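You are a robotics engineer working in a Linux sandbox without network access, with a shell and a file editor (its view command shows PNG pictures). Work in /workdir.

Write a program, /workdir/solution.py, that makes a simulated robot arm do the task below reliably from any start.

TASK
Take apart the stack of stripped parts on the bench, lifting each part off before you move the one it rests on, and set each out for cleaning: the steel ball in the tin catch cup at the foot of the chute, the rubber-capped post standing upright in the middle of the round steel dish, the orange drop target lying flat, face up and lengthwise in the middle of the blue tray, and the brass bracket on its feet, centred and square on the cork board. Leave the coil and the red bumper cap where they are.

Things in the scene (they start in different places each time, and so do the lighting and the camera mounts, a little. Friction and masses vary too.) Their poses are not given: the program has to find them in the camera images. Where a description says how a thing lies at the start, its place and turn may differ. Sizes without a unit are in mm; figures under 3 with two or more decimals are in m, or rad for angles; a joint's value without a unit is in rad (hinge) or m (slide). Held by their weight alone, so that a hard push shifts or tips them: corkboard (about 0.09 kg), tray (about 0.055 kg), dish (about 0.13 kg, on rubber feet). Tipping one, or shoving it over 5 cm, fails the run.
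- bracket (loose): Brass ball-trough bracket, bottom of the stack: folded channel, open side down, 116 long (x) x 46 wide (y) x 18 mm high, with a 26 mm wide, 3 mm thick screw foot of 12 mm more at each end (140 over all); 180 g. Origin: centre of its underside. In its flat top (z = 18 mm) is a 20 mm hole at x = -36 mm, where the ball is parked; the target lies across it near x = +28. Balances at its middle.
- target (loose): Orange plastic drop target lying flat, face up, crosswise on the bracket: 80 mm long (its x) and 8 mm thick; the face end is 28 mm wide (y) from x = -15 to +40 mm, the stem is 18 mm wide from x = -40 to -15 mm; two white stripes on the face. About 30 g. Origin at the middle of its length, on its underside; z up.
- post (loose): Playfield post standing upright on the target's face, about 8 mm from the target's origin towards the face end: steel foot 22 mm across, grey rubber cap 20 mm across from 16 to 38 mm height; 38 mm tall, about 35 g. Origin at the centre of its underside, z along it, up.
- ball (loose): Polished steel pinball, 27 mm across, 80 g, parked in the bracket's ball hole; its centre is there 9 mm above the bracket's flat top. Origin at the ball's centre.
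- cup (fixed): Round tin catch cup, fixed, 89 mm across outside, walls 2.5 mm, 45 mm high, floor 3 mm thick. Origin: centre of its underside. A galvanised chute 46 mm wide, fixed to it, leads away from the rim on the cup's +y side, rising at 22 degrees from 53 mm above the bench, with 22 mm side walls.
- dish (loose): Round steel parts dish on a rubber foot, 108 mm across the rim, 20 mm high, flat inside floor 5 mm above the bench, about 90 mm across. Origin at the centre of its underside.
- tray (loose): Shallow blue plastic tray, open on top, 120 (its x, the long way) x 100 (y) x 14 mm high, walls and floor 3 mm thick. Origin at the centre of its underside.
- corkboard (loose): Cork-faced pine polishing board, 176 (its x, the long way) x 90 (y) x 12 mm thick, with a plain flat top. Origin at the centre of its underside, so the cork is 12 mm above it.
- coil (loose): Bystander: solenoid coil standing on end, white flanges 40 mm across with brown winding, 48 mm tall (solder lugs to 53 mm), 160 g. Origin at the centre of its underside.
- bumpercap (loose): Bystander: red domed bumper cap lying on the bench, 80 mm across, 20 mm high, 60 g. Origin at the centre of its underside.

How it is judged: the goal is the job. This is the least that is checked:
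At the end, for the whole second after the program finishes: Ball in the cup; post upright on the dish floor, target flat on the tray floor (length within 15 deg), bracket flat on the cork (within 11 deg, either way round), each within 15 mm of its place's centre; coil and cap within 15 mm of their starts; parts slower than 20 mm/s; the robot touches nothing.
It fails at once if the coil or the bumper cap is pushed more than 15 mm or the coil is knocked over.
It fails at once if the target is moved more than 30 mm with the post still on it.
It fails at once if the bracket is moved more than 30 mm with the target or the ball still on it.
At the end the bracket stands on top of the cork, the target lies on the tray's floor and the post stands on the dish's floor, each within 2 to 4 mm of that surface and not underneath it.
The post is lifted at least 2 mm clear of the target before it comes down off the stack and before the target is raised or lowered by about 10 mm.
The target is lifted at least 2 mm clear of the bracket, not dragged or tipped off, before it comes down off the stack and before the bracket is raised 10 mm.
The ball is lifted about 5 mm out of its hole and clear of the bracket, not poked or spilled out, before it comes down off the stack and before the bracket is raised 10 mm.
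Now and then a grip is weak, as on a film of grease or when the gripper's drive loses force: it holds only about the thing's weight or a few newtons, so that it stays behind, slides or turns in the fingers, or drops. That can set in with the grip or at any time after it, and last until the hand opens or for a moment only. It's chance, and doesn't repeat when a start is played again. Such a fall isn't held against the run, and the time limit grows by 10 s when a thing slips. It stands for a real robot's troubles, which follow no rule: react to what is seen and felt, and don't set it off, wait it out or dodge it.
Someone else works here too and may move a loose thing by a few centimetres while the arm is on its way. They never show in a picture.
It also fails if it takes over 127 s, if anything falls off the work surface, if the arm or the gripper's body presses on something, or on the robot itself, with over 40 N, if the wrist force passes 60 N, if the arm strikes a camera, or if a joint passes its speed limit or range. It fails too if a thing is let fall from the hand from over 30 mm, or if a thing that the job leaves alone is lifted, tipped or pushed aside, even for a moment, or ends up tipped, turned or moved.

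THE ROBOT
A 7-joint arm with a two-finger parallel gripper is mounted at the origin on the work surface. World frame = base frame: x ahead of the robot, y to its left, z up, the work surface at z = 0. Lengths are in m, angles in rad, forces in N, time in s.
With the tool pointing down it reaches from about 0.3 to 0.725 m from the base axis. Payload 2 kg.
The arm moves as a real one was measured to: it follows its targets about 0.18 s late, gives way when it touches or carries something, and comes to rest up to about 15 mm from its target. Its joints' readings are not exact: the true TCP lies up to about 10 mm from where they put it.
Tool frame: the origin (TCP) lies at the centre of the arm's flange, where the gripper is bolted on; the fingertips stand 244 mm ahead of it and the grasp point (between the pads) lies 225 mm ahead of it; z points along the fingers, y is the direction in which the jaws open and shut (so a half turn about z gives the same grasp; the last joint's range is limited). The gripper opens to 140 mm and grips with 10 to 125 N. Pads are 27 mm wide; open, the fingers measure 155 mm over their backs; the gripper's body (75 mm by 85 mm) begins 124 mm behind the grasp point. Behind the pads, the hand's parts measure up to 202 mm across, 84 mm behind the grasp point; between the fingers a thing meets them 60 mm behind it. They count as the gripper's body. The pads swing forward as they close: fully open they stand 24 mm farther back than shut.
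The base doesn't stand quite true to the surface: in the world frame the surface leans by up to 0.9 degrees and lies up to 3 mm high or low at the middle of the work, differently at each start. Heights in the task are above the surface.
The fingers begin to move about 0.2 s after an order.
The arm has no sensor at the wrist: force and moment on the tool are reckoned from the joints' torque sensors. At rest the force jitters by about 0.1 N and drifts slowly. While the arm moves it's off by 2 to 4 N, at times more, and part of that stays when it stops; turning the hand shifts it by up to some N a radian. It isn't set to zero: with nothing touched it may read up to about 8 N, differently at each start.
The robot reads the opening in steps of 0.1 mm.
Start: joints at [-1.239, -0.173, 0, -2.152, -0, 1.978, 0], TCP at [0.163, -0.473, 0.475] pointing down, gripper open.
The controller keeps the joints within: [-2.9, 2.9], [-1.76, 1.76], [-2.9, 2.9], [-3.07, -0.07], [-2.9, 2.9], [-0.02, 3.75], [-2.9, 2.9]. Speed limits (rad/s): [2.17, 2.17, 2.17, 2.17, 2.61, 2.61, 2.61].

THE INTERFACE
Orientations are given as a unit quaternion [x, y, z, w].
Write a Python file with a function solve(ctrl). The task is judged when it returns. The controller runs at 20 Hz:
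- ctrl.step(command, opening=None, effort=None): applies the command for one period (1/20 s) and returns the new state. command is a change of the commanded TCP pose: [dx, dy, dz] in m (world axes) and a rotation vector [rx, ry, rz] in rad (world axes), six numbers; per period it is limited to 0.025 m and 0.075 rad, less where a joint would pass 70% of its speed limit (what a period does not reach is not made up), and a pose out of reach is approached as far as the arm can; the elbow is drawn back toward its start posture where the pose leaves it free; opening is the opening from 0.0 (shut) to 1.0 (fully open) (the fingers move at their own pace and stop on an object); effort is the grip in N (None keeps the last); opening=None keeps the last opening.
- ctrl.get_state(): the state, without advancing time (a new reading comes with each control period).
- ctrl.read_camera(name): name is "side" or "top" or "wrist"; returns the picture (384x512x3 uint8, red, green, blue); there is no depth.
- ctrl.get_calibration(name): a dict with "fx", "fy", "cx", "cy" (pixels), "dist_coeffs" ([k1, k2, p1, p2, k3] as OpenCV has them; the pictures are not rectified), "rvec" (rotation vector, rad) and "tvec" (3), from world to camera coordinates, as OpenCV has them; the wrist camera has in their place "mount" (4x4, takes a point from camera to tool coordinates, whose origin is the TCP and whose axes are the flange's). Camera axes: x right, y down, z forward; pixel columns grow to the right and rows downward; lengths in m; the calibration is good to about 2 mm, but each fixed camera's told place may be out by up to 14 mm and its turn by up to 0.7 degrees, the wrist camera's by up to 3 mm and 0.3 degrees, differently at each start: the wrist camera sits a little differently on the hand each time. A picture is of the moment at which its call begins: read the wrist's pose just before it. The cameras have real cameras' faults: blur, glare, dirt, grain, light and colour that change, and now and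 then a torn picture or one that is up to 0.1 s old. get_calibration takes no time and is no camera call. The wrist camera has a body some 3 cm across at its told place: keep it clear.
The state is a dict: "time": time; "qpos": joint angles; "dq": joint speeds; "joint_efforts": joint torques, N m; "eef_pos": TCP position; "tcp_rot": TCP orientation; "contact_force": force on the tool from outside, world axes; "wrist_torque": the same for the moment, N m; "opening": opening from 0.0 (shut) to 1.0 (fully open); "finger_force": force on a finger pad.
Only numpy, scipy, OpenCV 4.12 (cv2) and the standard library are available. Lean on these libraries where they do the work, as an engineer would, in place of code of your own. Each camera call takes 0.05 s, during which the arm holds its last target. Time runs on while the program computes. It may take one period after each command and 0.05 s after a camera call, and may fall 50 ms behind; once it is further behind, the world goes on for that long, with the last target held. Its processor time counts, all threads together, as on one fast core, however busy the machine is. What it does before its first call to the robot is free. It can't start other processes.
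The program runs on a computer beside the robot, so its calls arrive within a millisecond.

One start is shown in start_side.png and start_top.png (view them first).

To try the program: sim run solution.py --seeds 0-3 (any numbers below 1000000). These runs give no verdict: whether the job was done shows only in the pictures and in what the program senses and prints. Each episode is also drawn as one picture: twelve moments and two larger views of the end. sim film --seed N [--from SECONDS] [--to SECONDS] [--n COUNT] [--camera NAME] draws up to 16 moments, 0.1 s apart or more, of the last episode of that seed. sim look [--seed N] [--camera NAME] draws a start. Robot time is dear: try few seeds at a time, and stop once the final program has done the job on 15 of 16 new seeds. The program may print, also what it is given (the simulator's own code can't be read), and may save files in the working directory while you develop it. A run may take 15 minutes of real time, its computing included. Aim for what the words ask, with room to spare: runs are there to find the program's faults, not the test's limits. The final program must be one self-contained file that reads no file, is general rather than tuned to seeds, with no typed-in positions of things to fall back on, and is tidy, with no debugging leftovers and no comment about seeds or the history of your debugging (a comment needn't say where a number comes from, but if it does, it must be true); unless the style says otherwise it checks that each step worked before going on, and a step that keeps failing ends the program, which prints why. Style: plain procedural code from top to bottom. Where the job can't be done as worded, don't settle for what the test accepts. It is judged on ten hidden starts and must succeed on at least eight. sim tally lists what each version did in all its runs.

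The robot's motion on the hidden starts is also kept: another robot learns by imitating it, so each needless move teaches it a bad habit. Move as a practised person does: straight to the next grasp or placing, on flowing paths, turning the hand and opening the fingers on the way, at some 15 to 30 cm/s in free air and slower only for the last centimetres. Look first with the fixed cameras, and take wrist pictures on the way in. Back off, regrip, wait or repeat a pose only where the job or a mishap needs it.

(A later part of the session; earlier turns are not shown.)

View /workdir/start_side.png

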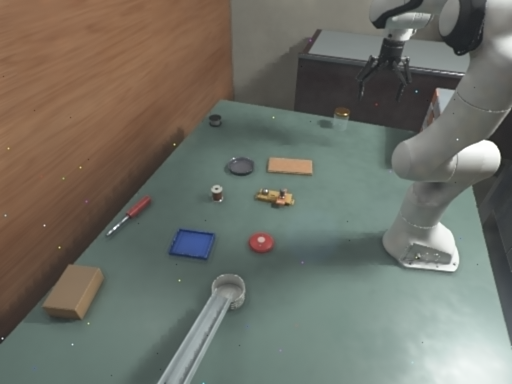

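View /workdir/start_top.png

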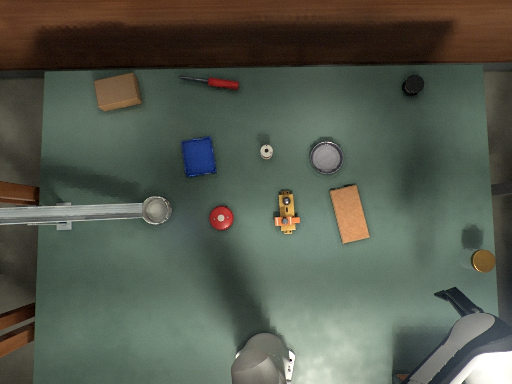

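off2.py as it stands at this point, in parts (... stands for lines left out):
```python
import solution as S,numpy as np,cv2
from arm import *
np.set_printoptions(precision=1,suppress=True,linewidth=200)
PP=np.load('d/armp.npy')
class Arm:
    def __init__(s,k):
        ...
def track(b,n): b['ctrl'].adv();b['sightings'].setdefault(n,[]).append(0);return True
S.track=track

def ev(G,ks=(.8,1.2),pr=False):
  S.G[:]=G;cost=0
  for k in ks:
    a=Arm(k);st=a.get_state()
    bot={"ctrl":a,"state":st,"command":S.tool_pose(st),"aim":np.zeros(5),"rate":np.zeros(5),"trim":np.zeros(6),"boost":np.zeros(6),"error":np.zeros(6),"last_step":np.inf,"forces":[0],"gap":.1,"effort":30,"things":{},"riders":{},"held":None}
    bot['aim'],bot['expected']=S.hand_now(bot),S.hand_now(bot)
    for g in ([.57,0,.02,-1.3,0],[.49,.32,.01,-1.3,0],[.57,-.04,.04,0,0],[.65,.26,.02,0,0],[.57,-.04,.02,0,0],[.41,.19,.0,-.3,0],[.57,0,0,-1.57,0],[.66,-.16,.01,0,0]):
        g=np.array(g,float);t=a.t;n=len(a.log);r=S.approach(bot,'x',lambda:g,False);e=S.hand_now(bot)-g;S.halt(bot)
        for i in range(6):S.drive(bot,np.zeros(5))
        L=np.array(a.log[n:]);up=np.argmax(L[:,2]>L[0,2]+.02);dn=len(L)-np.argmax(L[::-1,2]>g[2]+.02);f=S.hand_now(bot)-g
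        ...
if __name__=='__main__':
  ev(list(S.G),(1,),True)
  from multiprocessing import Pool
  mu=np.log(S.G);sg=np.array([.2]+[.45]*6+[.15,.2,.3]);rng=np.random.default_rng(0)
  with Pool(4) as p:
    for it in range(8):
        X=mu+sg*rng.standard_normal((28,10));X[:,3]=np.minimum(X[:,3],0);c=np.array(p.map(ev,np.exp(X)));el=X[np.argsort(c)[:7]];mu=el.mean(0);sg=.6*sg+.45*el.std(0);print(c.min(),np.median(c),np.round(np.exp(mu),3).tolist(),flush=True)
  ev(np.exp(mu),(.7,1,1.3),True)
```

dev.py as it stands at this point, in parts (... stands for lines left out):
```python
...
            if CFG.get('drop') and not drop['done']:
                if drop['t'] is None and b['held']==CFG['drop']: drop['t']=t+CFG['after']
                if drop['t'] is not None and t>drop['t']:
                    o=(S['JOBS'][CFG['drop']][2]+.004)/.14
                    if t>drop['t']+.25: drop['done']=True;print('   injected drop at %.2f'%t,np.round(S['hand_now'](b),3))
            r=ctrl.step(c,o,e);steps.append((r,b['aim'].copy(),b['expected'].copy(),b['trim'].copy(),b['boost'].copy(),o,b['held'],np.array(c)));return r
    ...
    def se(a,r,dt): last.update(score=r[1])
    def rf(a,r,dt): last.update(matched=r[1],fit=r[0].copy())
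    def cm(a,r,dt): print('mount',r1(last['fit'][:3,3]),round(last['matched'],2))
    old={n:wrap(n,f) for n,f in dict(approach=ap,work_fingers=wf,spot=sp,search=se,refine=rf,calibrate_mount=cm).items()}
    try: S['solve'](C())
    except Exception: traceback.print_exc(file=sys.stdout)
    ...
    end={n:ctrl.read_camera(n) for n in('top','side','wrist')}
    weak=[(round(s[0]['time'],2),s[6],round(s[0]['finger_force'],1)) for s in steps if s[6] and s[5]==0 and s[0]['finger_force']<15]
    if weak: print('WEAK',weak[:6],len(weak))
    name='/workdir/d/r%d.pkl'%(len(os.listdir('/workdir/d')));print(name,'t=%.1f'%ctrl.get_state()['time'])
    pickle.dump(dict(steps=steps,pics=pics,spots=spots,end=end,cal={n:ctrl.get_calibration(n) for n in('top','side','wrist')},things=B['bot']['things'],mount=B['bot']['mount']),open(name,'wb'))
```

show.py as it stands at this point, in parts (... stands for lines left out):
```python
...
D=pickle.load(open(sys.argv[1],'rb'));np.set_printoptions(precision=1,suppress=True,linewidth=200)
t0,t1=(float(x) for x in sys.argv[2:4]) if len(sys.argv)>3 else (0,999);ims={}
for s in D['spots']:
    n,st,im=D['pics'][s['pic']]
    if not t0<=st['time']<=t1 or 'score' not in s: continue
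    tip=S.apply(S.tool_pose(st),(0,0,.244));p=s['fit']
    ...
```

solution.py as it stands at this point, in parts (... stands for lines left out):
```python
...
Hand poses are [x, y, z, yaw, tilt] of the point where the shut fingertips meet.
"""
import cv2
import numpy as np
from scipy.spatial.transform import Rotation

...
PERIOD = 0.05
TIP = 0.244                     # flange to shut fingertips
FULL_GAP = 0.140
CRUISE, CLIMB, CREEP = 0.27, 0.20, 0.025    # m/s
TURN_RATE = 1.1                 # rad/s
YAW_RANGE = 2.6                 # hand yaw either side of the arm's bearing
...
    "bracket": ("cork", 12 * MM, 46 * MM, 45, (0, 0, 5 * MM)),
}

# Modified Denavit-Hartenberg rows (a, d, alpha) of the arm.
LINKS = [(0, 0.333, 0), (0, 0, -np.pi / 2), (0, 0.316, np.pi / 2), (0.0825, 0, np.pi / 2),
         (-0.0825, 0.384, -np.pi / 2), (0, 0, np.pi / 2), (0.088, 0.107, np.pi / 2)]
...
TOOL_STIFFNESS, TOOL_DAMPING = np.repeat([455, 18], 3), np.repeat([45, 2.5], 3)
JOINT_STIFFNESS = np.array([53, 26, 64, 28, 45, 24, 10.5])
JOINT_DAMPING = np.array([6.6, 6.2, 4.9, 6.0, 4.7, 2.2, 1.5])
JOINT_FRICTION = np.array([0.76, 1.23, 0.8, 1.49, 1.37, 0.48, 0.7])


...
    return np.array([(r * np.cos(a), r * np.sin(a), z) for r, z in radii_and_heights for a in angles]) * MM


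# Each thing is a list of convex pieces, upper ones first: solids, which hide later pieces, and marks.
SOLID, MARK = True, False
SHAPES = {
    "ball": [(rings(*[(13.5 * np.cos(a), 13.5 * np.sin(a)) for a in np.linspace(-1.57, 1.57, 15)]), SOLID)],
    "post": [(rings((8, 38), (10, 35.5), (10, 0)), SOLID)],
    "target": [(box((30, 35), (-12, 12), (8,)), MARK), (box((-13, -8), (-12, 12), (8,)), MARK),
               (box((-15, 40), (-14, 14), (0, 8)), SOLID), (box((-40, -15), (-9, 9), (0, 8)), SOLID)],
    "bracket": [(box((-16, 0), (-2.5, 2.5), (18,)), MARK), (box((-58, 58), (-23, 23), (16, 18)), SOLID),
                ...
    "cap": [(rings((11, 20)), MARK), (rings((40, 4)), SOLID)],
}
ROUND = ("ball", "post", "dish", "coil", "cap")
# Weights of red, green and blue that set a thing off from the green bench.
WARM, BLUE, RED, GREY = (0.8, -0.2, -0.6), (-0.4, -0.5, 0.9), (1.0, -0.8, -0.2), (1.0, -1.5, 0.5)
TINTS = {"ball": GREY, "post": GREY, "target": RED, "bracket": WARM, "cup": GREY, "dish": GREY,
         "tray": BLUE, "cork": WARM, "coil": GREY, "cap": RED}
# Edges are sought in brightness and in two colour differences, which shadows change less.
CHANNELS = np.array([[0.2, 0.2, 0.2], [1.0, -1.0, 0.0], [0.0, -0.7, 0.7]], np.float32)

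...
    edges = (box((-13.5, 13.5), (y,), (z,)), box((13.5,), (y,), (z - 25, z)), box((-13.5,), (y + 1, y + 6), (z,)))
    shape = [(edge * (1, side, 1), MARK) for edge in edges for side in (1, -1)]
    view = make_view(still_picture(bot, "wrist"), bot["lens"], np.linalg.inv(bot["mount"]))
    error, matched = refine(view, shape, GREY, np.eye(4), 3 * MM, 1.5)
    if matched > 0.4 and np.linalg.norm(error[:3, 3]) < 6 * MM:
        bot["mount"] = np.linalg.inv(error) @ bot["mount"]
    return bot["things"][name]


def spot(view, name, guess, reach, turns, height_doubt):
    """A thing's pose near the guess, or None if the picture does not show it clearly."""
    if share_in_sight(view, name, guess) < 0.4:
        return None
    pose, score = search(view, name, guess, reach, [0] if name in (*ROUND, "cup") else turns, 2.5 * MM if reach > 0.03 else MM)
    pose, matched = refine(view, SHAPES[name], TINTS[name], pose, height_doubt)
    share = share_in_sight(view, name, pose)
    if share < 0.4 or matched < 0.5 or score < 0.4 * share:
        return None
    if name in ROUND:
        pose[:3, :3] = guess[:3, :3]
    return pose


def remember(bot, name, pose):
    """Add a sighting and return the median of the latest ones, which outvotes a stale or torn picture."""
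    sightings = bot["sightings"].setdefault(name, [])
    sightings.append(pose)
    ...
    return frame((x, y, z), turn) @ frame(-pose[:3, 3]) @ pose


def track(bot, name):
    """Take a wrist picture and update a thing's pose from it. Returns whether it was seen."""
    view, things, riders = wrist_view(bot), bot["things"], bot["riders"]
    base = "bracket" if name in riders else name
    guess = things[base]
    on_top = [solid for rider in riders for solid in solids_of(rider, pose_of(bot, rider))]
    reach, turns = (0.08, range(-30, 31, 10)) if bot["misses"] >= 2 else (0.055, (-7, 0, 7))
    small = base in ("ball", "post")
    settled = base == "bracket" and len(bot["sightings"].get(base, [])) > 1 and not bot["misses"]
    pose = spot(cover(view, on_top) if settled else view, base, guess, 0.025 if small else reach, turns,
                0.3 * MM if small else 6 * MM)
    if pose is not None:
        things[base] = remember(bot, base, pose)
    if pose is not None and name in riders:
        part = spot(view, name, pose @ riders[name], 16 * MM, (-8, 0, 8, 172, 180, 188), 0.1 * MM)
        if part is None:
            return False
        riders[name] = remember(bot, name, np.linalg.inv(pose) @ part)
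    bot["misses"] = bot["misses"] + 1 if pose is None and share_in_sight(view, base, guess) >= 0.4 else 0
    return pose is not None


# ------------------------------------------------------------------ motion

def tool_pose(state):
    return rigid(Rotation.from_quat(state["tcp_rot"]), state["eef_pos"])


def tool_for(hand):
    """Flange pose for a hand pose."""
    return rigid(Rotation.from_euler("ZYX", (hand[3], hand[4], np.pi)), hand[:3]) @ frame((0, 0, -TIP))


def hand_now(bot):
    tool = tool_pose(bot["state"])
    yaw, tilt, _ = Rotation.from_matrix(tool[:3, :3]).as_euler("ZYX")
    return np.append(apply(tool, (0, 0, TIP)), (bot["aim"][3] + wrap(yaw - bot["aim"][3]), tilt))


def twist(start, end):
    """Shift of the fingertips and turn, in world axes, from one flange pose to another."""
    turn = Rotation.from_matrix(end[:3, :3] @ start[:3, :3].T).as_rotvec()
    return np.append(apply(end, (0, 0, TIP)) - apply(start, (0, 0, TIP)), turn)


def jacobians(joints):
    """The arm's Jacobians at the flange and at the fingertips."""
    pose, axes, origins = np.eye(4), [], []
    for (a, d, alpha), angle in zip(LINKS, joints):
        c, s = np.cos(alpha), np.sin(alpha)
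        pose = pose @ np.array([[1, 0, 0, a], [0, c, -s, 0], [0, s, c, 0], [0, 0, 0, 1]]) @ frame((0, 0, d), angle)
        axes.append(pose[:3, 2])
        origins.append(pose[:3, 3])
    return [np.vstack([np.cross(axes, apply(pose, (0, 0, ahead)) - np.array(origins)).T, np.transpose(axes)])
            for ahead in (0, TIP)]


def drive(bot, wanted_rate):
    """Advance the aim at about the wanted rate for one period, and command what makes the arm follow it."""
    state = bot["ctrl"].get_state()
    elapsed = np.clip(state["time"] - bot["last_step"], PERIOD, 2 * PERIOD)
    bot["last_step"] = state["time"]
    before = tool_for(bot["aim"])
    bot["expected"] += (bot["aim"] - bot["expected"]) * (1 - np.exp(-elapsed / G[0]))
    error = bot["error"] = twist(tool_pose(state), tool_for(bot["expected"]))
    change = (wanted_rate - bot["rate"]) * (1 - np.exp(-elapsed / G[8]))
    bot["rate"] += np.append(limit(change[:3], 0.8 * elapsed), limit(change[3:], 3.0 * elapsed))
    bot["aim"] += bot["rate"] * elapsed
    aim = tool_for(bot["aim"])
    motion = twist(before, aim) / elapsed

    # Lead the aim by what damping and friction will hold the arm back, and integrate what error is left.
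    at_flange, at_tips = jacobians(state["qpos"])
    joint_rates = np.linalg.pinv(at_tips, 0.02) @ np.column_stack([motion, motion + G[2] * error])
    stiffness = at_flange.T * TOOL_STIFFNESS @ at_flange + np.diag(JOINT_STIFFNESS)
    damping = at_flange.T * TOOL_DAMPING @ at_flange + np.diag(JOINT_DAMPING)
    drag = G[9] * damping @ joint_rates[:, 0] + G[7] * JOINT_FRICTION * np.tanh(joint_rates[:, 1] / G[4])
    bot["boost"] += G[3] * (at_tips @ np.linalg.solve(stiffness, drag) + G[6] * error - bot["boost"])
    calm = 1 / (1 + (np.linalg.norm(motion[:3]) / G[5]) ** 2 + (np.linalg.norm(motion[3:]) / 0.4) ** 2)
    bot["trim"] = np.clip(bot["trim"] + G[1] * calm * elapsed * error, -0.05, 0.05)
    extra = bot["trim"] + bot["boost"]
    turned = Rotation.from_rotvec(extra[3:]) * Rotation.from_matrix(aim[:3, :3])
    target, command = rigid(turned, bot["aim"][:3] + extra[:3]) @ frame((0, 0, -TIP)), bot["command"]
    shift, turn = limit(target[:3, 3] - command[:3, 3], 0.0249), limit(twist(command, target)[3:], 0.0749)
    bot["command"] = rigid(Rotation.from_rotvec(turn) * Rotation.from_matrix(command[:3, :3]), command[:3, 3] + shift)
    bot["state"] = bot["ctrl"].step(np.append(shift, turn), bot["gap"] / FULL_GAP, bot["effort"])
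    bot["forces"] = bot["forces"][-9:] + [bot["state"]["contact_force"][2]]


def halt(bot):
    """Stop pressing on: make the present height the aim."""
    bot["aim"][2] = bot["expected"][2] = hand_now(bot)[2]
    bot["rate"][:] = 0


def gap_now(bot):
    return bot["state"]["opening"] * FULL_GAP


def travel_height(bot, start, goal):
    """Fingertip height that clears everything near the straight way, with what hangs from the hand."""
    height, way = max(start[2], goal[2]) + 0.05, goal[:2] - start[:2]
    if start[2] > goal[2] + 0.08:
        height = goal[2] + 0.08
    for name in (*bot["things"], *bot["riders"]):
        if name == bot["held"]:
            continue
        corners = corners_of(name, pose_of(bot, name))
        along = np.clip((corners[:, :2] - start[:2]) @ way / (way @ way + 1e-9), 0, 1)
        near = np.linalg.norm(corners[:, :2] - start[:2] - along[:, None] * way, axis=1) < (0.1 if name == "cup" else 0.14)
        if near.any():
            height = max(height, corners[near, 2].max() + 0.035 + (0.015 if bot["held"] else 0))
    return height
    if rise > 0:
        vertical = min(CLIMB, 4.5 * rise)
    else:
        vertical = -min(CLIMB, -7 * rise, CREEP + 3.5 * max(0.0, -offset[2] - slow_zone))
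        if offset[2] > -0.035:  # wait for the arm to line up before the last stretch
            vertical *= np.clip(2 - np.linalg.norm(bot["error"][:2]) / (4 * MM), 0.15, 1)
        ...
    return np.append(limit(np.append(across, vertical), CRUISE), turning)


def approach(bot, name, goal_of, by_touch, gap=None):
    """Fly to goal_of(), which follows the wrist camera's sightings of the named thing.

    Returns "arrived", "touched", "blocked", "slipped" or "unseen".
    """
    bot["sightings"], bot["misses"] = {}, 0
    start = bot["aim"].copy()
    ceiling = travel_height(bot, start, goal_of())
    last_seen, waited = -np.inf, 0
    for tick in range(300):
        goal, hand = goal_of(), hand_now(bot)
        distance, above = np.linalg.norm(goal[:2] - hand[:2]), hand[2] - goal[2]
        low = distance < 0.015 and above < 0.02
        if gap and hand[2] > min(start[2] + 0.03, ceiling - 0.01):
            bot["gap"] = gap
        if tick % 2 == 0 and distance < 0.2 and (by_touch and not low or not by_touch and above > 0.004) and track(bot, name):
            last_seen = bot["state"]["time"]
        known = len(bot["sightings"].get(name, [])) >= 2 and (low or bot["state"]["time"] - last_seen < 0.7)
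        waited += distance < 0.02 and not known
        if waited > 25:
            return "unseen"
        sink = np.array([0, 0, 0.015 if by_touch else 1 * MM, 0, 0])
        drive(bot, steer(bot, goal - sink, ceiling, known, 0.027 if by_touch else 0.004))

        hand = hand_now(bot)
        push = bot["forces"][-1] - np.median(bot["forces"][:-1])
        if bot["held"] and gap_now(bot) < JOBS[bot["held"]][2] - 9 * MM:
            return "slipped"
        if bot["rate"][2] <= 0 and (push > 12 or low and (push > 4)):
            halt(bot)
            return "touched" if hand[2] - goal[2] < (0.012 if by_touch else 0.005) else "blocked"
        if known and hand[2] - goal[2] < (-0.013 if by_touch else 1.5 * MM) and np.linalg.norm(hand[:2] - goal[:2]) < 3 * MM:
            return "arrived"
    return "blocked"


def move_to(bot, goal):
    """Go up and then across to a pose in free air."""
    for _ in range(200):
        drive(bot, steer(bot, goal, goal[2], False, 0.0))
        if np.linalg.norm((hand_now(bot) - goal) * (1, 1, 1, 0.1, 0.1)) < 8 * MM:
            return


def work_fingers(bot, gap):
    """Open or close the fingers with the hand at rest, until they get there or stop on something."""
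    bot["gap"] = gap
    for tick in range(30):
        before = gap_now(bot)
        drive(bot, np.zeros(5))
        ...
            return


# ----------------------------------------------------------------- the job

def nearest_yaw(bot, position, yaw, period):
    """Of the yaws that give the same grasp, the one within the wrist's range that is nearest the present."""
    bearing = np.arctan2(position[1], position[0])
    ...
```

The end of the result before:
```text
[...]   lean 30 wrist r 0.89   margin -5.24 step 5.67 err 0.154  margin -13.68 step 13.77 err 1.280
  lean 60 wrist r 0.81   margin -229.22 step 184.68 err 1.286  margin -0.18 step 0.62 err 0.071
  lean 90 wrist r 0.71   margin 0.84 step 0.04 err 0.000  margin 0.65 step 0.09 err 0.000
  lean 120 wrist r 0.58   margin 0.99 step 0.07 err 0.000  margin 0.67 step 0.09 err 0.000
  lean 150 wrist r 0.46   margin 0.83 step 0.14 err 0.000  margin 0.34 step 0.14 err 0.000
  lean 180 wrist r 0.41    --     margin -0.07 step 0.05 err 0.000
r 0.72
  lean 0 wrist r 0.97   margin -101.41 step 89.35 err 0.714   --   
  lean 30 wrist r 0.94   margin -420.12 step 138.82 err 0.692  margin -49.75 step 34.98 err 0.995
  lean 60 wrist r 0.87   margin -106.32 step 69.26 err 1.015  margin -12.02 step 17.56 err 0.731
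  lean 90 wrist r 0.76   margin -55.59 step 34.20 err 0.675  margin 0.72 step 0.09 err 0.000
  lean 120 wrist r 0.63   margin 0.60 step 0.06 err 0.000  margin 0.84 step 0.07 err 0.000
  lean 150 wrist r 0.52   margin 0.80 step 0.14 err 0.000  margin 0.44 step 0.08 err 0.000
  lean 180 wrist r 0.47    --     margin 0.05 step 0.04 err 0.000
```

```bash
cd /workdir; python3 - <<'E'
s=open('solution.py').read()
def R(a,b,n=1):
    global s
    assert s.count(a)>=1,a
    s=s.replace(a,b)
def between(a,b,new):
    global s
    i=s.index(a);j=s.index(b,i) if b else len(s);s=s[:i]+new+s[j:]
between('CRUISE, CLIMB','# Modified Denavit','''CRUISE, CLIMB, CREEP = 0.27, 0.20, 0.03     # m/s
TURN_RATE, JOINT_RATE = 1.1, 1.0            # rad/s
YAW_RANGE = 2.6                 # hand yaw either side of the arm's bearing
NEAREST, FARTHEST = 0.29, 0.74  # working radius
LEAN = np.pi / 4                # a fallen post is gripped leaning one way and stood up leaning the other
TRIES = 4
G = [.11,.8,1.45,.95,.007,.055,.18,.9,.04,.35,.006,3.2]

PLACES = {"ball": "cup", "post": "dish", "target": "tray", "bracket": "cork"}
# Height at which each thing carries what is put on or in it.
FLOORS = {"cup": 3 * MM, "dish": 5 * MM, "tray": 3 * MM, "cork": 12 * MM, "bracket": 18 * MM, "target": 8 * MM}
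# Width gripped, grip force in N, and the fingertips' point in the part's own frame.
GRIPS = {
    "ball": (27 * MM, 30, (0, 0, -5.5 * MM)),
    "post": (20 * MM, 30, (0, 0, 16 * MM)),
    "target": (28 * MM, 30, (4 * MM, 0, 1.5 * MM)),
    "bracket": (46 * MM, 45, (0, 0, 5 * MM)),
    "fallen post": (20 * MM, 30, (8 * MM, 0, 2 * MM)),
}

''')
R('''    "target": [(box((30''','''    "fallen post": [(rings((8, 38), (10, 35.5), (10, 16)) @ ON_SIDE[:3, :3].T + ON_SIDE[:3, 3], SOLID),
                    (rings((8, 16), (8, 5), (11, 4), (11, 0)) @ ON_SIDE[:3, :3].T + ON_SIDE[:3, 3], SOLID)],
    "target": [(box((30''')
R('''# Each thing is a list''','''# A fallen post has a level frame of its own, with x towards the cap. This is the post's frame within it.
ON_SIDE = rigid(Rotation.from_euler("y", np.pi / 2), (-19 * MM, 0, 10.5 * MM))
# Each thing is a list''')
between('# Weights of red','# Edges are sought','''SMALL = ("ball", "post", "fallen post")
# Weights of red, green and blue that set a thing off from the green bench. The small parts go by outline alone.
WARM, BLUE, RED, GREY, PLAIN = (0.8, -0.2, -0.6), (-0.4, -0.5, 0.9), (1.0, -0.8, -0.2), (1.0, -1.5, 0.5), (0, 0, 0)
TINTS = {"target": RED, "bracket": WARM, "cup": GREY, "dish": GREY, "tray": BLUE, "cork": WARM, "coil": GREY,
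         "cap": RED, **dict.fromkeys(SMALL, PLAIN)}
''')
R('refine(view, shape, GREY,','refine(view, shape, PLAIN,')
between('def spot(','def remember','''def spot(view, name, guess, reach, turns, height_doubt):
    """A thing's pose near the guess, or None if the picture does not show it clearly."""
    if share_in_sight(view, name, guess) < 0.4:
        return None
    cell = MM if name in SMALL else 1.5 * MM if reach < 0.03 else 2.5 * MM
    pose, score = search(view, name, guess, reach, [0] if name in (*ROUND, "cup") else turns, cell)
    pose, matched = refine(view, SHAPES[name], TINTS[name], pose, height_doubt)
    share = share_in_sight(view, name, pose)
    if share < 0.4 or matched < 0.45 or score < 0.4 * share:
        return None
    if name in ROUND:
        pose[:3, :3] = guess[:3, :3]
    return pose


''')
between('def track(','# ------------------------------------------------------------------ motion','''def track(bot, name):
    """Take a wrist picture and update a thing's pose from it. Returns whether it was seen."""
    view, things, riders = wrist_view(bot), bot["things"], bot["riders"]
    base = "bracket" if name in riders else name
    guess = things[base]
    reach, turns = (0.08, range(-30, 31, 10)) if bot["misses"] >= 2 else (0.055, (-7, 0, 7))
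    settled = base == "bracket" and len(bot["sightings"].get(base, [])) > 1 and not bot["misses"]
    on_top = [solid for rider in riders for solid in solids_of(rider, pose_of(bot, rider))] if settled else []
    if base in SMALL:
        pose = spot(view, base, guess, 0.025, turns, 0.1 * MM)
    else:
        pose = spot(cover(view, on_top), base, guess, reach, turns, 5 * MM)
    bot["misses"] = bot["misses"] + 1 if pose is None and share_in_sight(view, base, guess) >= 0.4 else 0
    if pose is None:
        return False
    things[base] = remember(bot, base, pose)
    if name in riders:
        turns = (-6, 0, 6) if len(bot["sightings"].get(name, [])) > 2 else (-8, 0, 8, 172, 180, 188)
        part = spot(view, name, pose @ riders[name], 16 * MM, turns, 0.1 * MM)
        if part is None:
            return False
        riders[name] = remember(bot, name, np.linalg.inv(pose) @ part)
    return True


def outside(corners, points):
    """How far each point lies outside the footprint of some corners; negative inside."""
    hull = cv2.convexHull(corners[:, :2].astype(np.float32))
    return -np.array([cv2.pointPolygonTest(hull, point, True) for point in points[:, :2].tolist()])


def support_height(bot, position):
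    """Height of the surface under a position: the bench, or the highest known thing there."""
    heights = [bot["bench"]]
    for name in FLOORS:
        if name in bot["things"] or name in bot["riders"]:
            pose = pose_of(bot, name)
            footprint = solids_of(name, pose)[-1] if name == "cup" else corners_of(name, pose)
            if outside(footprint, position[None])[0] < 0:
                heights.append(pose[2, 3] + FLOORS[name])
    return max(heights)


def find_loose(bot, view, part):
    """Search a whole wrist picture for a part that may lie anywhere, any way round: (name, pose) or None."""
    things = bot["things"]
    for name in [name for name in things if name not in SMALL]:     # they may have been moved since last seen
        pose = spot(view, name, things[name], 0.05, (-10, 0, 10), 2 * MM)
        things[name] = things[name] if pose is None else pose
    lookalikes = [name for name in (*things, *bot["riders"]) if name in ("coil", "cap", *SMALL)]
    view = cover(view, [solid for name in lookalikes for solid in solids_of(name, pose_of(bot, name))])
    ahead = view["to_camera"][2, :3] - 0.1 * view["to_camera"][1, :3]
    middle = view["eye"] + ahead * (bot["bench"] - view["eye"][2]) / ahead[2]
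    reach = 0.65 * (view["eye"][2] - bot["bench"])
    barred = [apply(things["bracket"], (-36 * MM, 0, 0))[:2]] if part == "post" else []     # the empty ball hole

    def allowed(places):
        radius = np.linalg.norm(places, axis=-1)
        apart = [np.linalg.norm(places - centre, axis=-1) > 0.012 for centre in barred]
        return np.all(apart + [radius > NEAREST, radius < FARTHEST], axis=0)

    found = []
    for name in ("post", "fallen post") if part == "post" else (part,):
        seat = 13.5 * MM if name == "ball" else 0.0
        turns = [0] if name in ROUND else range(0, 360, 12)
        cell = reach / (170 if name in SMALL else 100)
        rough = search(view, name, frame(middle + (0, 0, seat)), reach, turns, cell, allowed)[0]
        ray = rough[:3, 3] - view["eye"]
        rough[:3, 3] += ray * (support_height(bot, rough[:3, 3]) + seat - rough[2, 3]) / ray[2]
        pose, score = search(view, name, rough, 0.012, [0] if name in ROUND else (-8, 0, 8, 172, 180, 188), MM)
        pose, matched = refine(view, SHAPES[name], TINTS[name], pose, 0.1 * MM if name in SMALL else 4 * MM)
        if score > 0.42 and matched > 0.55:
            found.append((score + matched, name, pose))
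    return max(found, key=lambda match: match[0])[1:] if found else None


''')
between('def drive(','def halt(','''def drive(bot, wanted_rate):
    """Advance the aim at about the wanted rate for one period, and command what makes the arm follow it."""
    state = bot["ctrl"].get_state()
    elapsed = np.clip(state["time"] - bot["last_step"], PERIOD, 2 * PERIOD)
    bot["last_step"] = state["time"]
    at_flange, at_tips = jacobians(state["qpos"])
    to_joints = np.linalg.pinv(at_tips, 0.02)
    before = tool_for(bot["aim"])
    bot["expected"] += (bot["aim"] - bot["expected"]) * (1 - np.exp(-elapsed / G[0]))
    error = bot["error"] = twist(tool_pose(state), tool_for(bot["expected"]))

    fastest = np.abs(to_joints @ twist(before, tool_for(bot["aim"] + wanted_rate * PERIOD))).max() / PERIOD
    change = (wanted_rate / max(1.0, fastest / JOINT_RATE) - bot["rate"]) * (1 - np.exp(-elapsed / G[8]))
    change = np.append(limit(change[:3], 0.8 * elapsed), limit(change[3:], 3.0 * elapsed))
    bot["rate"] += change
    bot["aim"] += bot["rate"] * elapsed
    aim = tool_for(bot["aim"])
    motion = twist(before, aim) / elapsed

    # Lead the aim by what damping and friction will hold the arm back, and integrate what error is left.
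    stiffness = at_flange.T * TOOL_STIFFNESS @ at_flange + np.diag(JOINT_STIFFNESS)
    damping = at_flange.T * TOOL_DAMPING @ at_flange + np.diag(JOINT_DAMPING)
    sliding = np.tanh(to_joints @ (motion + G[2] * error) / G[4])
    drag = G[9] * damping @ to_joints @ motion + G[7] * JOINT_FRICTION * sliding
    calm = 1 / (1 + (np.linalg.norm(motion[:3]) / G[5]) ** 2 + (np.linalg.norm(motion[3:]) / 0.4) ** 2)
    bot["trim"] = np.clip(bot["trim"] + G[1] * calm * elapsed * error, -0.05, 0.05)
    lead = bot["boost"] = at_tips @ np.linalg.solve(stiffness, drag) + G[6] * error + bot["trim"]
    lead[:3] += G[10] * change[:3] / elapsed
    turned = Rotation.from_rotvec(lead[3:]) * Rotation.from_matrix(aim[:3, :3])
    target, command = rigid(turned, bot["aim"][:3] + lead[:3]) @ frame((0, 0, -TIP)), bot["command"]

    # The controller drops whatever exceeds its limits, so stay inside them and send the rest next time.
    step = np.append(target[:3, 3] - command[:3, 3], twist(command, target)[3:])
    joint_steps = np.abs(np.linalg.pinv(at_flange, 0.02) @ step) / JOINT_STEP_LIMITS
    step /= max(1.0, np.linalg.norm(step[:3]) / 0.0249, np.linalg.norm(step[3:]) / 0.0749, joint_steps.max())
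    bot["command"] = rigid(Rotation.from_rotvec(step[3:]) * Rotation.from_matrix(command[:3, :3]),
                           command[:3, 3] + step[:3])
    bot["state"] = bot["ctrl"].step(step, bot["gap"] / FULL_GAP, bot["effort"])
    bot["forces"] = bot["forces"][-7:] + [bot["state"]["contact_force"][2]]


''')
R('JOINT_FRICTION = np','JOINT_STEP_LIMITS = 0.6 * PERIOD * np.array([2.17, 2.17, 2.17, 2.17, 2.61, 2.61, 2.61])\nJOINT_FRICTION = np')
R('CREEP + 3.5 *','CREEP + G[11] *')
R('''    height, way = max(start[2], goal[2]) + 0.05, goal[:2] - start[:2]
    if start[2] > goal[2] + 0.08:
        height = goal[2] + 0.08
''','''    height, way = max(bot["left_at"], goal[2]) + 0.05, goal[:2] - start[:2]
''')
R('''        if name == bot["held"]:
            continue
        corners = corners_of(name, pose_of(bot, name))
''','''        corners = corners_of(name, pose_of(bot, name))
        if name == "cup":   # the chute's top edge, point by point
            corners = np.vstack([corners, apply(pose_of(bot, name), [(0, y, 0.059 + 0.404 * y) for y in np.arange(0.06, 0.4, 0.02)])])
''')
R('(0.1 if name == "cup" else 0.14)','(0.07 if name == "cup" else 0.13)')
between('def approach(','def work_fingers','''def approach(bot, name, goal_of, by_touch, gap=None):
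    """Fly to goal_of(), which follows the wrist camera's sightings of the named thing.

    The fingers go to gap on the way. Returns "arrived", "touched", "blocked", "slipped" or "unseen".
    """
    bot["sightings"], bot["misses"] = {}, 0
    ceiling = travel_height(bot, bot["aim"], goal_of())
    last_seen, waited = -np.inf, 0
    for tick in range(300):
        goal, hand = goal_of(), hand_now(bot)
        distance, above = np.linalg.norm(goal[:2] - hand[:2]), hand[2] - goal[2]
        low = distance < 0.012 and above < 0.025
        if gap and hand[2] > bot["left_at"] + 0.035:
            bot["gap"] = gap
        landing = low and above < (0.02 if by_touch else 0.005)
        if tick % 2 == 0 and distance < 0.2 and not landing and track(bot, name):
            last_seen = bot["state"]["time"]
        known = len(bot["sightings"].get(name, [])) >= 2 and (low or bot["state"]["time"] - last_seen < 0.7)
        waited += distance < 0.02 and not known
        if waited > 20:
            return "unseen"
        sink, slow_zone = (0.018, 0.025) if by_touch else (MM, 0.004)
        drive(bot, steer(bot, goal - (0, 0, sink, 0, 0), ceiling, known, slow_zone))

        if bot["held"] and gap_now(bot) < GRIPS[bot["held"]][0] - 9 * MM:
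            return "slipped"
        miss = hand_now(bot) - goal
        push = bot["forces"][-1] - np.median(bot["forces"][:-1])
        if bot["rate"][2] <= 0 and (push > 12 or low and (push > 4 or bot["error"][2] < -8 * MM)):
            halt(bot)
            return "touched" if low and miss[2] < (0.025 if bot["held"] else 0.008 if by_touch else 0.004) else "blocked"
        if known and miss[2] < (-0.016 if by_touch else 1.5 * MM) and np.linalg.norm(miss[:2]) < 2.5 * MM:
            return "arrived"
    return "blocked"


def move_to(bot, goal, gap=None):
    """Go up and then across to a pose in free air, and come to rest."""
    for _ in range(200):
        drive(bot, steer(bot, goal, goal[2], False, 0.0))
        if gap and hand_now(bot)[2] > bot["left_at"] + 0.035:
            bot["gap"] = gap
        if np.linalg.norm((hand_now(bot) - goal) * (1, 1, 1, 0.1, 0.1)) < 6 * MM:
            break
    bot["left_at"] = -np.inf


''')
between('def work_fingers','# ----------------------------------------------------------------- the job','''def work_fingers(bot, gap, rise=0.0):
    """Open or close the fingers until they get there or stop on something; the hand may rise a little meanwhile."""
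    bot["gap"], height = gap, bot["aim"][2] + rise
    for tick in range(30):
        before = gap_now(bot)
        drive(bot, np.array([0, 0, 8 * (height - bot["aim"][2]), 0, 0]))
        if abs(gap_now(bot) - gap) < 3 * MM or tick > 4 and abs(gap_now(bot) - before) < 0.5 * MM:
            break
    bot["left_at"] = height


''')
between('def nearest_yaw',None,'''def bearing_of(position):
    return np.arctan2(position[1], position[0])


def nearest_yaw(bot, position, yaw, period=np.pi):
    """Of the yaws that give the same grasp, the one within the wrist's range that is nearest the present."""
    bearing = bearing_of(position)
    options = [option for option in yaw + period * np.arange(-4, 5) if abs(option - bearing) < YAW_RANGE]
    return min(options, key=lambda option: abs(option - bot["aim"][3]) + 0.2 * abs(option - bearing))


def within_range(position, yaw):
    return np.clip(yaw, bearing_of(position) - YAW_RANGE, bearing_of(position) + YAW_RANGE)


def cup_yaw(bot):
    """A yaw near the present one at which the jaws open across the chute and not towards it."""
    cup, present = bot["things"]["cup"], bot["aim"][3]
    axis = present + wrap(heading(cup) + np.pi / 2 - present, np.pi)
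    yaw = within_range(cup[:3, 3], np.clip(present, axis - 0.3, axis + 0.3))
    return yaw if abs(yaw - axis) < 0.55 else nearest_yaw(bot, cup[:3, 3], axis)


def clearance(bot, hand, gap, ignore):
    """Least room between the hand, in a given pose, and the things that stand as high as it does."""
    fingers = [piece[i] + (piece[j] - piece[i]) * share for piece in finger_solids(gap)
               for i in range(8) for j in range(i) for share in (0, 0.15, 0.5, 0.85, 1)]
    points = apply(tool_for(hand), np.vstack([fingers, box((-90, -40, 0, 40), (-50, 0, 50), (-150, -70, 0, 40, 100))]))
    room = 0.03
    for name in {*bot["things"], *bot["riders"]} - {ignore}:
        for solid in solids_of(name, pose_of(bot, name)):
            level = points[points[:, 2] < solid[:, 2].max() - MM]
            if len(level):
                distance = outside(solid, level)
                room = min(room, (np.abs(distance + 3 * MM) - 3 * MM if name in ("tray", "dish") else distance).min())
    return room


def plan_grasp(bot, name):
    """How to take a part: the hand's yaw and tilt, a shift along the pads, and how wide to open."""
    pose, (width, _, point) = pose_of(bot, name), GRIPS[name]
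    position = apply(pose, point)
    if name == "ball" and name in bot["riders"]:
        return cup_yaw(bot), 0.0, 0.0, width + 22 * MM
    if name in bot["riders"] or name == "bracket" and not bot["disturbed"]:
        lined_up = "target" if name == "post" and "target" in bot["riders"] else name     # saves a turn later
        return nearest_yaw(bot, position, heading(pose_of(bot, lined_up))), 0.0, 0.0, width + 22 * MM

    # A part that has fallen may lie close to other things.
    if name in ROUND:
        stances = [(within_range(position, bot["aim"][3] + turn), 0.0) for turn in np.radians(range(-90, 91, 15))]
    else:
        stances = [(nearest_yaw(bot, position, heading(pose)), 0.0)]
    if name == "fallen post":
        from_bearing = wrap(heading(pose) - bearing_of(position))
        wrist = position[:2] + 0.25 * pose[:2, 0]
        if abs(from_bearing) < 2.3 and 0.34 < np.linalg.norm(wrist) < 0.71:
            stances.append((bearing_of(position) + from_bearing, LEAN))
    plans = [(yaw, tilt, shift * MM, width + slack * MM) for yaw, tilt in stances for slack in (20, 12)
             for shift in ((0,) if tilt else (0, -6, 6) if name in SMALL else (0, -8, 8, -16, 16))]

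    def merit(plan):
        yaw, tilt, shift, gap = plan
        room = clearance(bot, grasp_pose(pose, name, yaw, tilt, shift), gap, name)
        return min(room, 8 * MM) + 0.1 * gap - 0.3 * abs(shift) - MM * abs(yaw - bot["aim"][3]) + (tilt if room > 2 * MM else -tilt)

    return max(plans, key=merit)


def grasp_pose(pose, name, yaw, tilt, shift):
    yaw += 0 if name in ROUND else wrap(heading(pose) - yaw, np.pi)
    position = apply(pose, GRIPS[name][2]) + shift * np.array([np.cos(yaw), np.sin(yaw), 0])
    if tilt:    # the pads' lower corners, not their middles, come down to the surface
        position += (-0.011 * np.cos(yaw), -0.011 * np.sin(yaw), 0.0135 * np.sin(tilt))
    return np.append(position, (yaw, tilt))


def pick(bot, name):
    """Grip a part. Returns None, or what went wrong."""
    width, bot["effort"], point = GRIPS[name]
    yaw, tilt, shift, gap = plan_grasp(bot, name)
    by_touch = name in ("target", "fallen post") and name not in bot["riders"]    # low parts at an unsure height
    result = approach(bot, name, lambda: grasp_pose(pose_of(bot, name), name, yaw, tilt, shift), by_touch, gap)
    if result not in ("arrived", "touched"):
        bot["left_at"] = bot["aim"][2]
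        return f"the {name} could not be reached ({result})"
    if bot["riders"] or name == "bracket" and not bot["disturbed"]:
        bot["bench"] = bot["things"]["bracket"][2, 3]
    work_fingers(bot, 0.0, tip_reach(width) - tip_reach(gap) + MM if result == "touched" else 0.0)
    if not -7 * MM < gap_now(bot) - width < 3 * MM:
        work_fingers(bot, gap)
        return f"the fingers missed the {name}"
    pose = pose_of(bot, name)
    if by_touch:
        pose[2, 3] += hand_now(bot)[2] - grasp_pose(pose, name, yaw, tilt, shift)[2] + point[2] - MM
    bot["held"], bot["grip"] = name, np.linalg.inv(tool_pose(bot["state"])) @ pose
    bot["grip"][1, 3] = 0
    if tilt:
        bot["held"], bot["grip"] = "post", bot["grip"] @ ON_SIDE
    bot["things"].pop(name, None)
    bot["riders"].pop(name, None)
    return None


def plan_placing(bot, place):
    """The hand's yaw and tilt for setting down what it holds."""
    held, pose = bot["held"], bot["things"][place]
    position = pose[:3, 3]
    if held == "ball":
        return cup_yaw(bot), 0.0
    if held in ("target", "bracket"):
        return nearest_yaw(bot, position, heading(pose)), 0.0
    if held == "post" and abs(bot["aim"][4]) < LEAN / 2:
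        return within_range(position, bot["aim"][3]), 0.0

    # The hand leans best sideways, and the farther out it is the more towards the base.
    sideways = 1.4 + 2.3 * (np.linalg.norm(position[:2]) - 0.42)
    if held == "post":
        stances = [(bearing_of(position) + side * (np.pi - sideways), -LEAN) for side in (1, -1)]
    else:   # a fallen post is laid in the dish so that it can be gripped leaning
        stances = [(bearing_of(position) + side * sideways, LEAN) for side in (1, -1)]
    yaw, tilt = max(stances, key=lambda stance: clearance(bot, np.array([*position + (0, 0, 0.025), *stance]), 0.04, place)
                    - 2 * MM * abs(stance[0] - bot["aim"][3]))
    if held == "post":
        return yaw, tilt
    return nearest_yaw(bot, position, yaw if bot["grip"][0, 0] > 0 else yaw + np.pi, 2 * np.pi), 0.0


def put_down(bot, place):
    """Carry the held part to a place and set it down by touch. Returns None, or what went wrong."""
    held, things = bot["held"], bot["things"]
    things[place][2, 3] = bot["bench"]
    yaw, tilt = plan_placing(bot, place)

    def goal():
        turn = 0 if held in SMALL else wrap(heading(things[place]) - yaw, np.pi)
        hand = np.array([0, 0, 0, yaw + turn, tilt])
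        part = tool_for(hand) @ bot["grip"]
        hand[:3] = apply(things[place], (0, 0, FLOORS[place])) - (*part[:2, 3], corners_of(held, part)[:, 2].min())
        return hand

    for attempt in range(TRIES):
        result = approach(bot, place, goal, True)
        if result in ("touched", "slipped"):
            break
        bot["left_at"] = goal()[2] + 0.04 * (attempt + 1)   # try again from higher up, where more is in view
    if result == "slipped":
        bot["held"] = None
        return f"the {held} slipped from the fingers"
    if result != "touched":
        raise RuntimeError(f"the {held} could not be set down on the {place} ({result})")
    things[held], bot["held"] = tool_pose(bot["state"]) @ bot["grip"], None
    work_fingers(bot, GRIPS[held][0] + (12 if held == "ball" else 18) * MM)
    return "the post is lying on its side" if held == "fallen post" else None


def in_place(bot, part):
    """Whether a part, as last seen, is where it belongs."""
    if part not in bot["things"]:
        return False
    pose, place = bot["things"][part], bot["things"][PLACES[part]]
    off_centre = np.linalg.norm(pose[:2, 3] - place[:2, 3])
    if part == "ball":
        return off_centre < 0.036
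    return off_centre < 0.009 and (part == "post" or abs(wrap(heading(pose) - heading(place), np.pi)) < np.radians(7))


def confirm(bot, part):
    """Look at the part just let go while the hand rises from it. Returns None, or what is wrong."""
    things, place = bot["things"], PLACES[part]
    if part == "ball":      # it was felt to touch the cup's floor, and the walls keep it there
        return None
    expected = frame(things[part][:3, 3], heading(things[part]))
    for tick in range(24):
        drive(bot, np.array([0, 0, np.clip(4.5 * (bot["left_at"] + 0.06 - bot["aim"][2]), 0, CLIMB), 0, 0]))
        if tick % 2 and hand_now(bot)[2] > bot["left_at"] + 0.006:
            view = wrist_view(bot)
            seen = spot(view, part, expected, 0.02, (-8, 0, 8), 0.1 * MM if part == "post" else 2 * MM)
            if seen is None:
                continue
            under = spot(cover(view, solids_of(part, seen)), place, things[place], 0.04, [0], 2 * MM)
            things[part], things[place] = seen, things[place] if under is None else under
            if in_place(bot, part):
                return None
    return f"the {part} is not seen in place on the {place}"


def find_again(bot, part):
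    """After a mishap, look for a part, first nearby and then over the bench. Returns its name as it lies, or None."""
    things, riders = bot["things"], bot["riders"]
    if part == "bracket":
        bot["disturbed"] = True
    for name in {part, "fallen post"}:
        things.pop(name, None)
    riders.pop(part, None)
    x, y, z, yaw, _ = hand_now(bot)
    bot["left_at"] = min(bot["left_at"], z)
    here, forward = np.array([x, y]), 0.05 * np.array([np.cos(yaw), np.sin(yaw)])
    near = limit(here + forward, 0.68)
    looks = [(x, y, max(z, bot["bench"] + 0.11), yaw), (*near, 0.22, within_range(near, yaw))]
    for bearing in sorted((-0.75, 0.0, 0.75), key=lambda bearing: abs(bearing - bearing_of(here))):
        looks.append((0.6 * np.cos(bearing), 0.6 * np.sin(bearing), 0.3, bearing))
    for look in looks:
        move_to(bot, np.append(look, 0.0), 0.1)
        previous, misses = None, 0
        for _ in range(12):     # until two pictures agree, since the part may still be rolling
            view = wrist_view(bot)
            if part in bot["seats"] and "bracket" in things:
                stack = spot(view, "bracket", things["bracket"], 0.07, range(-30, 31, 10), 4 * MM)
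                seen = None if stack is None else spot(view, part, stack @ bot["seats"][part], 0.014,
                                                       (-10, 0, 10, 170, 180, 190), 0.1 * MM)
                if seen is not None and (part != "ball" or np.linalg.norm((seen - stack @ bot["seats"][part])[:2, 3]) < 3 * MM):
                    things["bracket"], riders[part] = stack, np.linalg.inv(stack) @ seen
                    return part
            found = find_loose(bot, view, part)
            if found and previous and found[0] == previous[0] and np.linalg.norm((found[1] - previous[1])[:2, 3]) < 3 * MM:
                things[found[0]] = found[1]
                return found[0]
            previous, misses = found, misses + (found is None)
            if misses == 2:
                break
            drive(bot, np.zeros(5))
    return None


def set_out(bot, part):
    """Move one part from the stack to its place, starting over if it slips or ends up wrongly."""
    name = part
    for _ in range(TRIES + 1):
        trouble = pick(bot, name) or put_down(bot, PLACES[part]) or confirm(bot, part)
        if trouble is None:
            return
        print(f"Looking again: {trouble}.")
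        name = find_again(bot, part)
        if name is None:
            raise RuntimeError(f"the {part} cannot be found within reach")
        if in_place(bot, part):
            return
    raise RuntimeError(f"{trouble}, after {TRIES + 1} tries")


def solve(ctrl):
    state, lens = ctrl.get_state(), ctrl.get_calibration("wrist")
    bot = {"ctrl": ctrl, "state": state, "lens": lens, "mount": np.array(lens["mount"]), "command": tool_pose(state),
           "aim": np.zeros(5), "rate": np.zeros(5), "trim": np.zeros(6), "boost": np.zeros(6), "error": np.zeros(6),
           "last_step": np.inf, "forces": [state["contact_force"][2]], "gap": FULL_GAP, "effort": 30,
           "things": {}, "riders": {}, "held": None, "left_at": -np.inf, "bench": 0.0, "disturbed": False}
    bot["aim"], bot["expected"] = hand_now(bot), hand_now(bot)
    calibrate_mount(bot)
    if not any(survey(bot) for _ in range(TRIES)):
        print("Stopped: the top camera does not show all the things.")
        return
    bot["seats"] = dict(bot["riders"])
    try:
        for part in PLACES:
            set_out(bot, part)
        print("All four parts are set out.")
    except RuntimeError as reason:
        print(f"Stopped: {reason}.")
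    move_to(bot, np.append(bot["aim"][:2], (max(bot["aim"][2], bot["left_at"] + 0.07), *bot["aim"][3:])))
''')
open('solution.py','w').write(s)

s=open('off2.py').read()
R('P=PP;','P=s.P;');R("PP=np.load('d/armp.npy')","PP=[np.load('d/armp0.npy'),np.load('d/armp2.npy')]")
R('s.k=k;','s.k=abs(k);s.P=PP[int(k<0)];');R('ks=(.8,1.2)','ks=(1.15,-.9)');R('"held":None','"held":None,"left_at":-9')
R(';S.halt(bot)',';S.halt(bot);bot["left_at"]=g[2]');R('[.2]+[.45]*6+[.15,.2,.3]','[.2]+[.4]*6+[.12,.3,.3,.6,.15]');R('(28,10)','(28,12)');R('(1,),True','(1,-1),True');R('(.7,1,1.3)','(.75,1.25,-.8,-1.2)');R('range(8)','range(7)')
R('2*(a.t-t)','3*(a.t-t)')
open('off2.py','w').write(s)
s=open('dev.py').read()
R("S['JOBS'][CFG['drop']][2]","S['GRIPS'][CFG['drop']][0]");R('import numpy as np','import numpy as np,cv2')
R("name='/workdir/d/r%d.pkl'%(len(os.listdir('/workdir/d')))","pics=[(n,st,cv2.imencode('.jpg',im,[1,96,cv2.IMWRITE_JPEG_SAMPLING_FACTOR,cv2.IMWRITE_JPEG_SAMPLING_FACTOR_444])[1]) for n,st,im in pics]\n    name='/workdir/d/r%d.pkl'%(time.time_ns()//10**7%10**6)")
R("def cm(","def fl(a,r,dt): print('%6.2f    loose'%a[0]['state']['time'],r and (r[0],r1(r[1][:3,3]),round(np.degrees(S['heading'](r[1])))),{k:round(last[k],2) for k in ('score','matched') if k in last})\n    def cf(a,r,dt):\n        T=a[0]['things'];p,q=T[a[1]],T[S['PLACES'][a[1]]];print('%6.2f    confirm'%a[0]['state']['time'],r,r1((p-q)[:3,3]),round(np.degrees(S['wrap'](S['heading'](p)-S['heading'](q),np.pi)),1))\n    def cm(")
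R('calibrate_mount=cm','calibrate_mount=cm,find_loose=fl,confirm=cf')
open('dev.py','w').write(s)
s=open('show.py').read()
R("n,st,im=D['pics'][s['pic']]","n,st,im=D['pics'][s['pic']];im=cv2.imdecode(im,1) if im.ndim<3 else im")
open('show.py','w').write(s)
E
time OMP_NUM_THREADS=1 python3 off2.py
```

```text
1 arrived 3.50 [-2.2 -0.6 -1.1] [-0.2  0. ] [-0.9 -0.4 -2.3] drift up 0.0 dn 3.4 jerk 52
1 arrived 2.60 [ 0.6 -0.8  0.8] [-0.2 -0.1] [ 0.7  0.3 -0.4] drift up 3.7 dn 0.5 jerk 49
1 arrived 3.50 [1.4 0.2 0.1] [-0.1  0.2] [ 1.4  0.  -0.5] drift up 1.3 dn 2.1 jerk 46
1 arrived 2.60 [0.8 0.1 1.3] [0.1 0. ] [0.9 0.5 0.7] drift up 0.3 dn 0.6 jerk 45
1 arrived 2.55 [ 0.2 -0.1  0.5] [-0.1  0.1] [ 0.5 -0.2 -0.3] drift up 0.9 dn 0.0 jerk 41
1 arrived 2.55 [-0.5 -0.3  0.3] [0.  0.1] [-0.5  0.5 -0.7] drift up 0.8 dn 1.2 jerk 52
1 arrived 2.50 [-0.8 -0.6  1.3] [ 0. -0.] [-0.3 -0.6 -0. ] drift up 2.0 dn 0.8 jerk 46
1 arrived 2.90 [ 0.9 -0.8  1.5] [-0.5  0. ] [ 1.3 -0.4  0.6] drift up 2.3 dn 1.3 jerk 44
-1 arrived 3.50 [-1.6 -1.8 -0.9] [-0.3 -0.2] [-0.9 -0.7 -2.4] drift up 0.0 dn 3.1 jerk 48
-1 arrived 2.60 [ 1.9 -1.3  1.1] [-0.3 -0.2] [ 1.5  0.2 -0.3] drift up 3.7 dn 0.7 jerk 45
-1 arrived 3.50 [ 0.8 -0.5  0.4] [-0.   0.2] [ 1.  -0.2 -0.4] drift up 0.8 dn 1.5 jerk 44
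-1 arrived 2.60 [ 1.4 -0.4  1.4] [ 0.1 -0.1] [1.3 0.2 0.7] drift up 0.8 dn 0.3 jerk 42
-1 arrived 2.55 [-0.4  0.5  0.6] [0.1 0.2] [ 0.   0.3 -0.4] drift up 0.5 dn 0.6 jerk 39
-1 arrived 2.55 [-0.4 -0.4  0.2] [-0.1  0.1] [-0.5  0.6 -0.9] drift up 0.9 dn 1.5 jerk 49
-1 arrived 2.60 [-0.6  0.4  0.7] [ 0.  -0.1] [-0.3 -0.2 -0.4] drift up 2.1 dn 0.9 jerk 40
-1 arrived 2.95 [ 0.7 -0.8  0.2] [-0.3  0.1] [ 0.9 -0.4 -0.6] drift up 2.0 dn 1.2 jerk 40
17.691962292750276 18.39329724562249 [0.129, 0.679, 1.366, 0.803, 0.007, 0.056, 0.153, 0.974, 0.037, 0.349, 0.006, 3.146]
17.176235137165044 18.770010336875032 [0.123, 0.811, 1.598, 0.756, 0.006, 0.044, 0.166, 0.952, 0.036, 0.35, 0.007, 2.998]
17.10260021978089 18.02386469668237 [0.122, 0.94, 1.953, 0.702, 0.006, 0.043, 0.146, 0.938, 0.041, 0.335, 0.007, 2.832]
17.231794016139464 18.19509089123421 [0.119, 0.997, 2.386, 0.75, 0.007, 0.04, 0.149, 0.936, 0.041, 0.304, 0.007, 2.786]
16.832759671426025 17.927690859410582 [0.119, 1.14, 2.567, 0.718, 0.007, 0.034, 0.136, 0.894, 0.053, 0.275, 0.007, 2.581]
16.686836249834265 17.710399063949232 [0.111, 1.045, 2.643, 0.76, 0.006, 0.023, 0.159, 0.869, 0.052, 0.282, 0.006, 2.309]
16.640942963593293 17.541698979273953 [0.108, 0.942, 2.727, 0.82, 0.006, 0.017, 0.164, 0.881, 0.053, 0.281, 0.008, 2.358]
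0.75 arrived 3.50 [-0.4 -0.7  1.4] [-0.3 -0.1] [-0.2  0.3  0.2] drift up 0.0 dn 1.9 jerk 55
0.75 arrived 2.70 [ 1.1 -0.1  0.7] [-0.2 -0.2] [ 0.8 -0.   0.1] drift up 2.7 dn 1.0 jerk 53
0.75 arrived 3.55 [1.  0.3 1.4] [-0.1  0.1] [ 0.7 -0.1  1.1] drift up 2.3 dn 1.2 jerk 45
0.75 arrived 2.70 [ 1.2 -0.2  1.5] [ 0.  -0.1] [0.6 0.1 1.5] drift up 0.7 dn 0.7 jerk 45
0.75 arrived 2.60 [0.1 0.1 0.9] [-0.   0.1] [ 0.6 -0.3  1.1] drift up 0.7 dn 0.2 jerk 41
0.75 arrived 2.65 [-0.6  0.6  0.5] [-0.1  0. ] [ 0.6 -0.8  0.5] drift up 0.2 dn 1.7 jerk 53
0.75 arrived 2.65 [ 0.4 -0.   0.5] [-0.1  0.1] [ 0.6 -0.2  0.5] drift up 1.1 dn 1.7 jerk 44
0.75 arrived 3.00 [ 0.3 -0.7  0.4] [-0.2  0. ] [ 0.6 -0.4  0.6] drift up 0.7 dn 1.6 jerk 44
1.25 arrived 3.75 [-1.1 -0.2  1. ] [-0.   0.2] [-0.3 -0.1 -0.3] drift up 0.0 dn 2.6 jerk 48
1.25 arrived 2.75 [-1.6 -1.   1.1] [-0.  0.] [-0.7 -0.6 -0.1] drift up 2.2 dn 3.2 jerk 47
1.25 arrived 3.60 [0.2 0.2 1.1] [-0.3  0.2] [0.6 0.2 0.3] drift up 3.5 dn 1.6 jerk 43
1.25 arrived 2.75 [-0.8  0.1  1.5] [0.1 0.1] [-0.3  0.1  0.4] drift up 2.1 dn 2.4 jerk 42
1.25 arrived 2.70 [ 1.6 -0.7  1.5] [-0.2  0.1] [ 1.7 -0.4  0.7] drift up 3.2 dn 1.9 jerk 43
1.25 arrived 2.70 [0.4 1.  0.5] [0.2 0.2] [ 0.5  0.6 -0.1] drift up 0.9 dn 0.6 jerk 51
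1.25 arrived 2.75 [-0.2 -0.9  0.9] [ 0.1 -0.2] [-0.1 -0.7 -0.2] drift up 2.5 dn 1.4 jerk 44
1.25 arrived 3.00 [ 0.7 -0.1  1. ] [-0.6  0. ] [ 0.9 -0.1 -0. ] drift up 3.3 dn 0.5 jerk 42
-0.8 arrived 3.55 [ 0.8 -1.5  0.5] [-0.3 -0.2] [ 0.6 -0.8 -0.5] drift up 0.0 dn 1.6 jerk 44
-0.8 arrived 2.70 [ 2.  -1.2  1.1] [-0.1 -0.3] [0.4 0.7 0.4] drift up 1.9 dn 1.2 jerk 48
-0.8 arrived 3.60 [0.4 0.3 0.5] [0.  0.2] [0.4 0.1 0.3] drift up 0.6 dn 0.6 jerk 42
-0.8 arrived 2.75 [0.8 0.  0.7] [-0.  -0.1] [0.4 0.  0.4] drift up 0.8 dn 1.1 jerk 41
-0.8 arrived 2.60 [-0.4  0.5  1.2] [0.1 0.2] [ 0.3 -0.   0.9] drift up 0.4 dn 0.5 jerk 38
-0.8 arrived 2.65 [-0.6  0.7  0.7] [-0.1  0. ] [ 0.6 -1.3  0.4] drift up 0.7 dn 2.7 jerk 51
-0.8 arrived 2.75 [0.2 0.1 0.5] [-0. -0.] [ 0.3 -0.1  0.1] drift up 1.7 dn 1.2 jerk 38
-0.8 arrived 3.00 [ 0.3 -0.4  0.5] [-0.2  0.1] [ 0.4 -0.5  0.3] drift up 0.9 dn 1.7 jerk 42
-1.2 arrived 3.70 [-0.7 -1.5  0.9] [-0.2 -0.1] [-0.1 -0.8 -0. ] drift up 0.0 dn 2.2 jerk 44
-1.2 arrived 2.75 [ 0.1 -1.6  1. ] [-0.1 -0.2] [ 0.  -0.5 -0. ] drift up 2.0 dn 2.2 jerk 43
-1.2 arrived 3.60 [0.4 0.  1.5] [-0.   0.3] [0.9 0.1 0.7] drift up 2.9 dn 1.6 jerk 40
-1.2 arrived 2.80 [ 0.  -0.2  0.6] [ 0. -0.] [ 0.  -0.  -0.1] drift up 1.3 dn 1.7 jerk 39
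-1.2 arrived 2.70 [ 0.5 -0.2  0.8] [0.  0.2] [0.7 0.  0.1] drift up 2.6 dn 0.7 jerk 39
-1.2 arrived 2.65 [0.1 1.1 1.5] [-0.1  0.1] [0.5 0.1 0.3] drift up 1.0 dn 1.0 jerk 49
-1.2 arrived 2.75 [-0.1  0.   1.1] [ 0.  -0.2] [-0.1 -0.2 -0.2] drift up 2.2 dn 0.8 jerk 40
-1.2 arrived 3.00 [0.6 0.1 0.9] [-0.4  0.1] [ 0.8 -0.1 -0.2] drift up 2.6 dn 0.0 jerk 39

real	4m8.429s
user	14m22.956s
sys	0m0.196s
```

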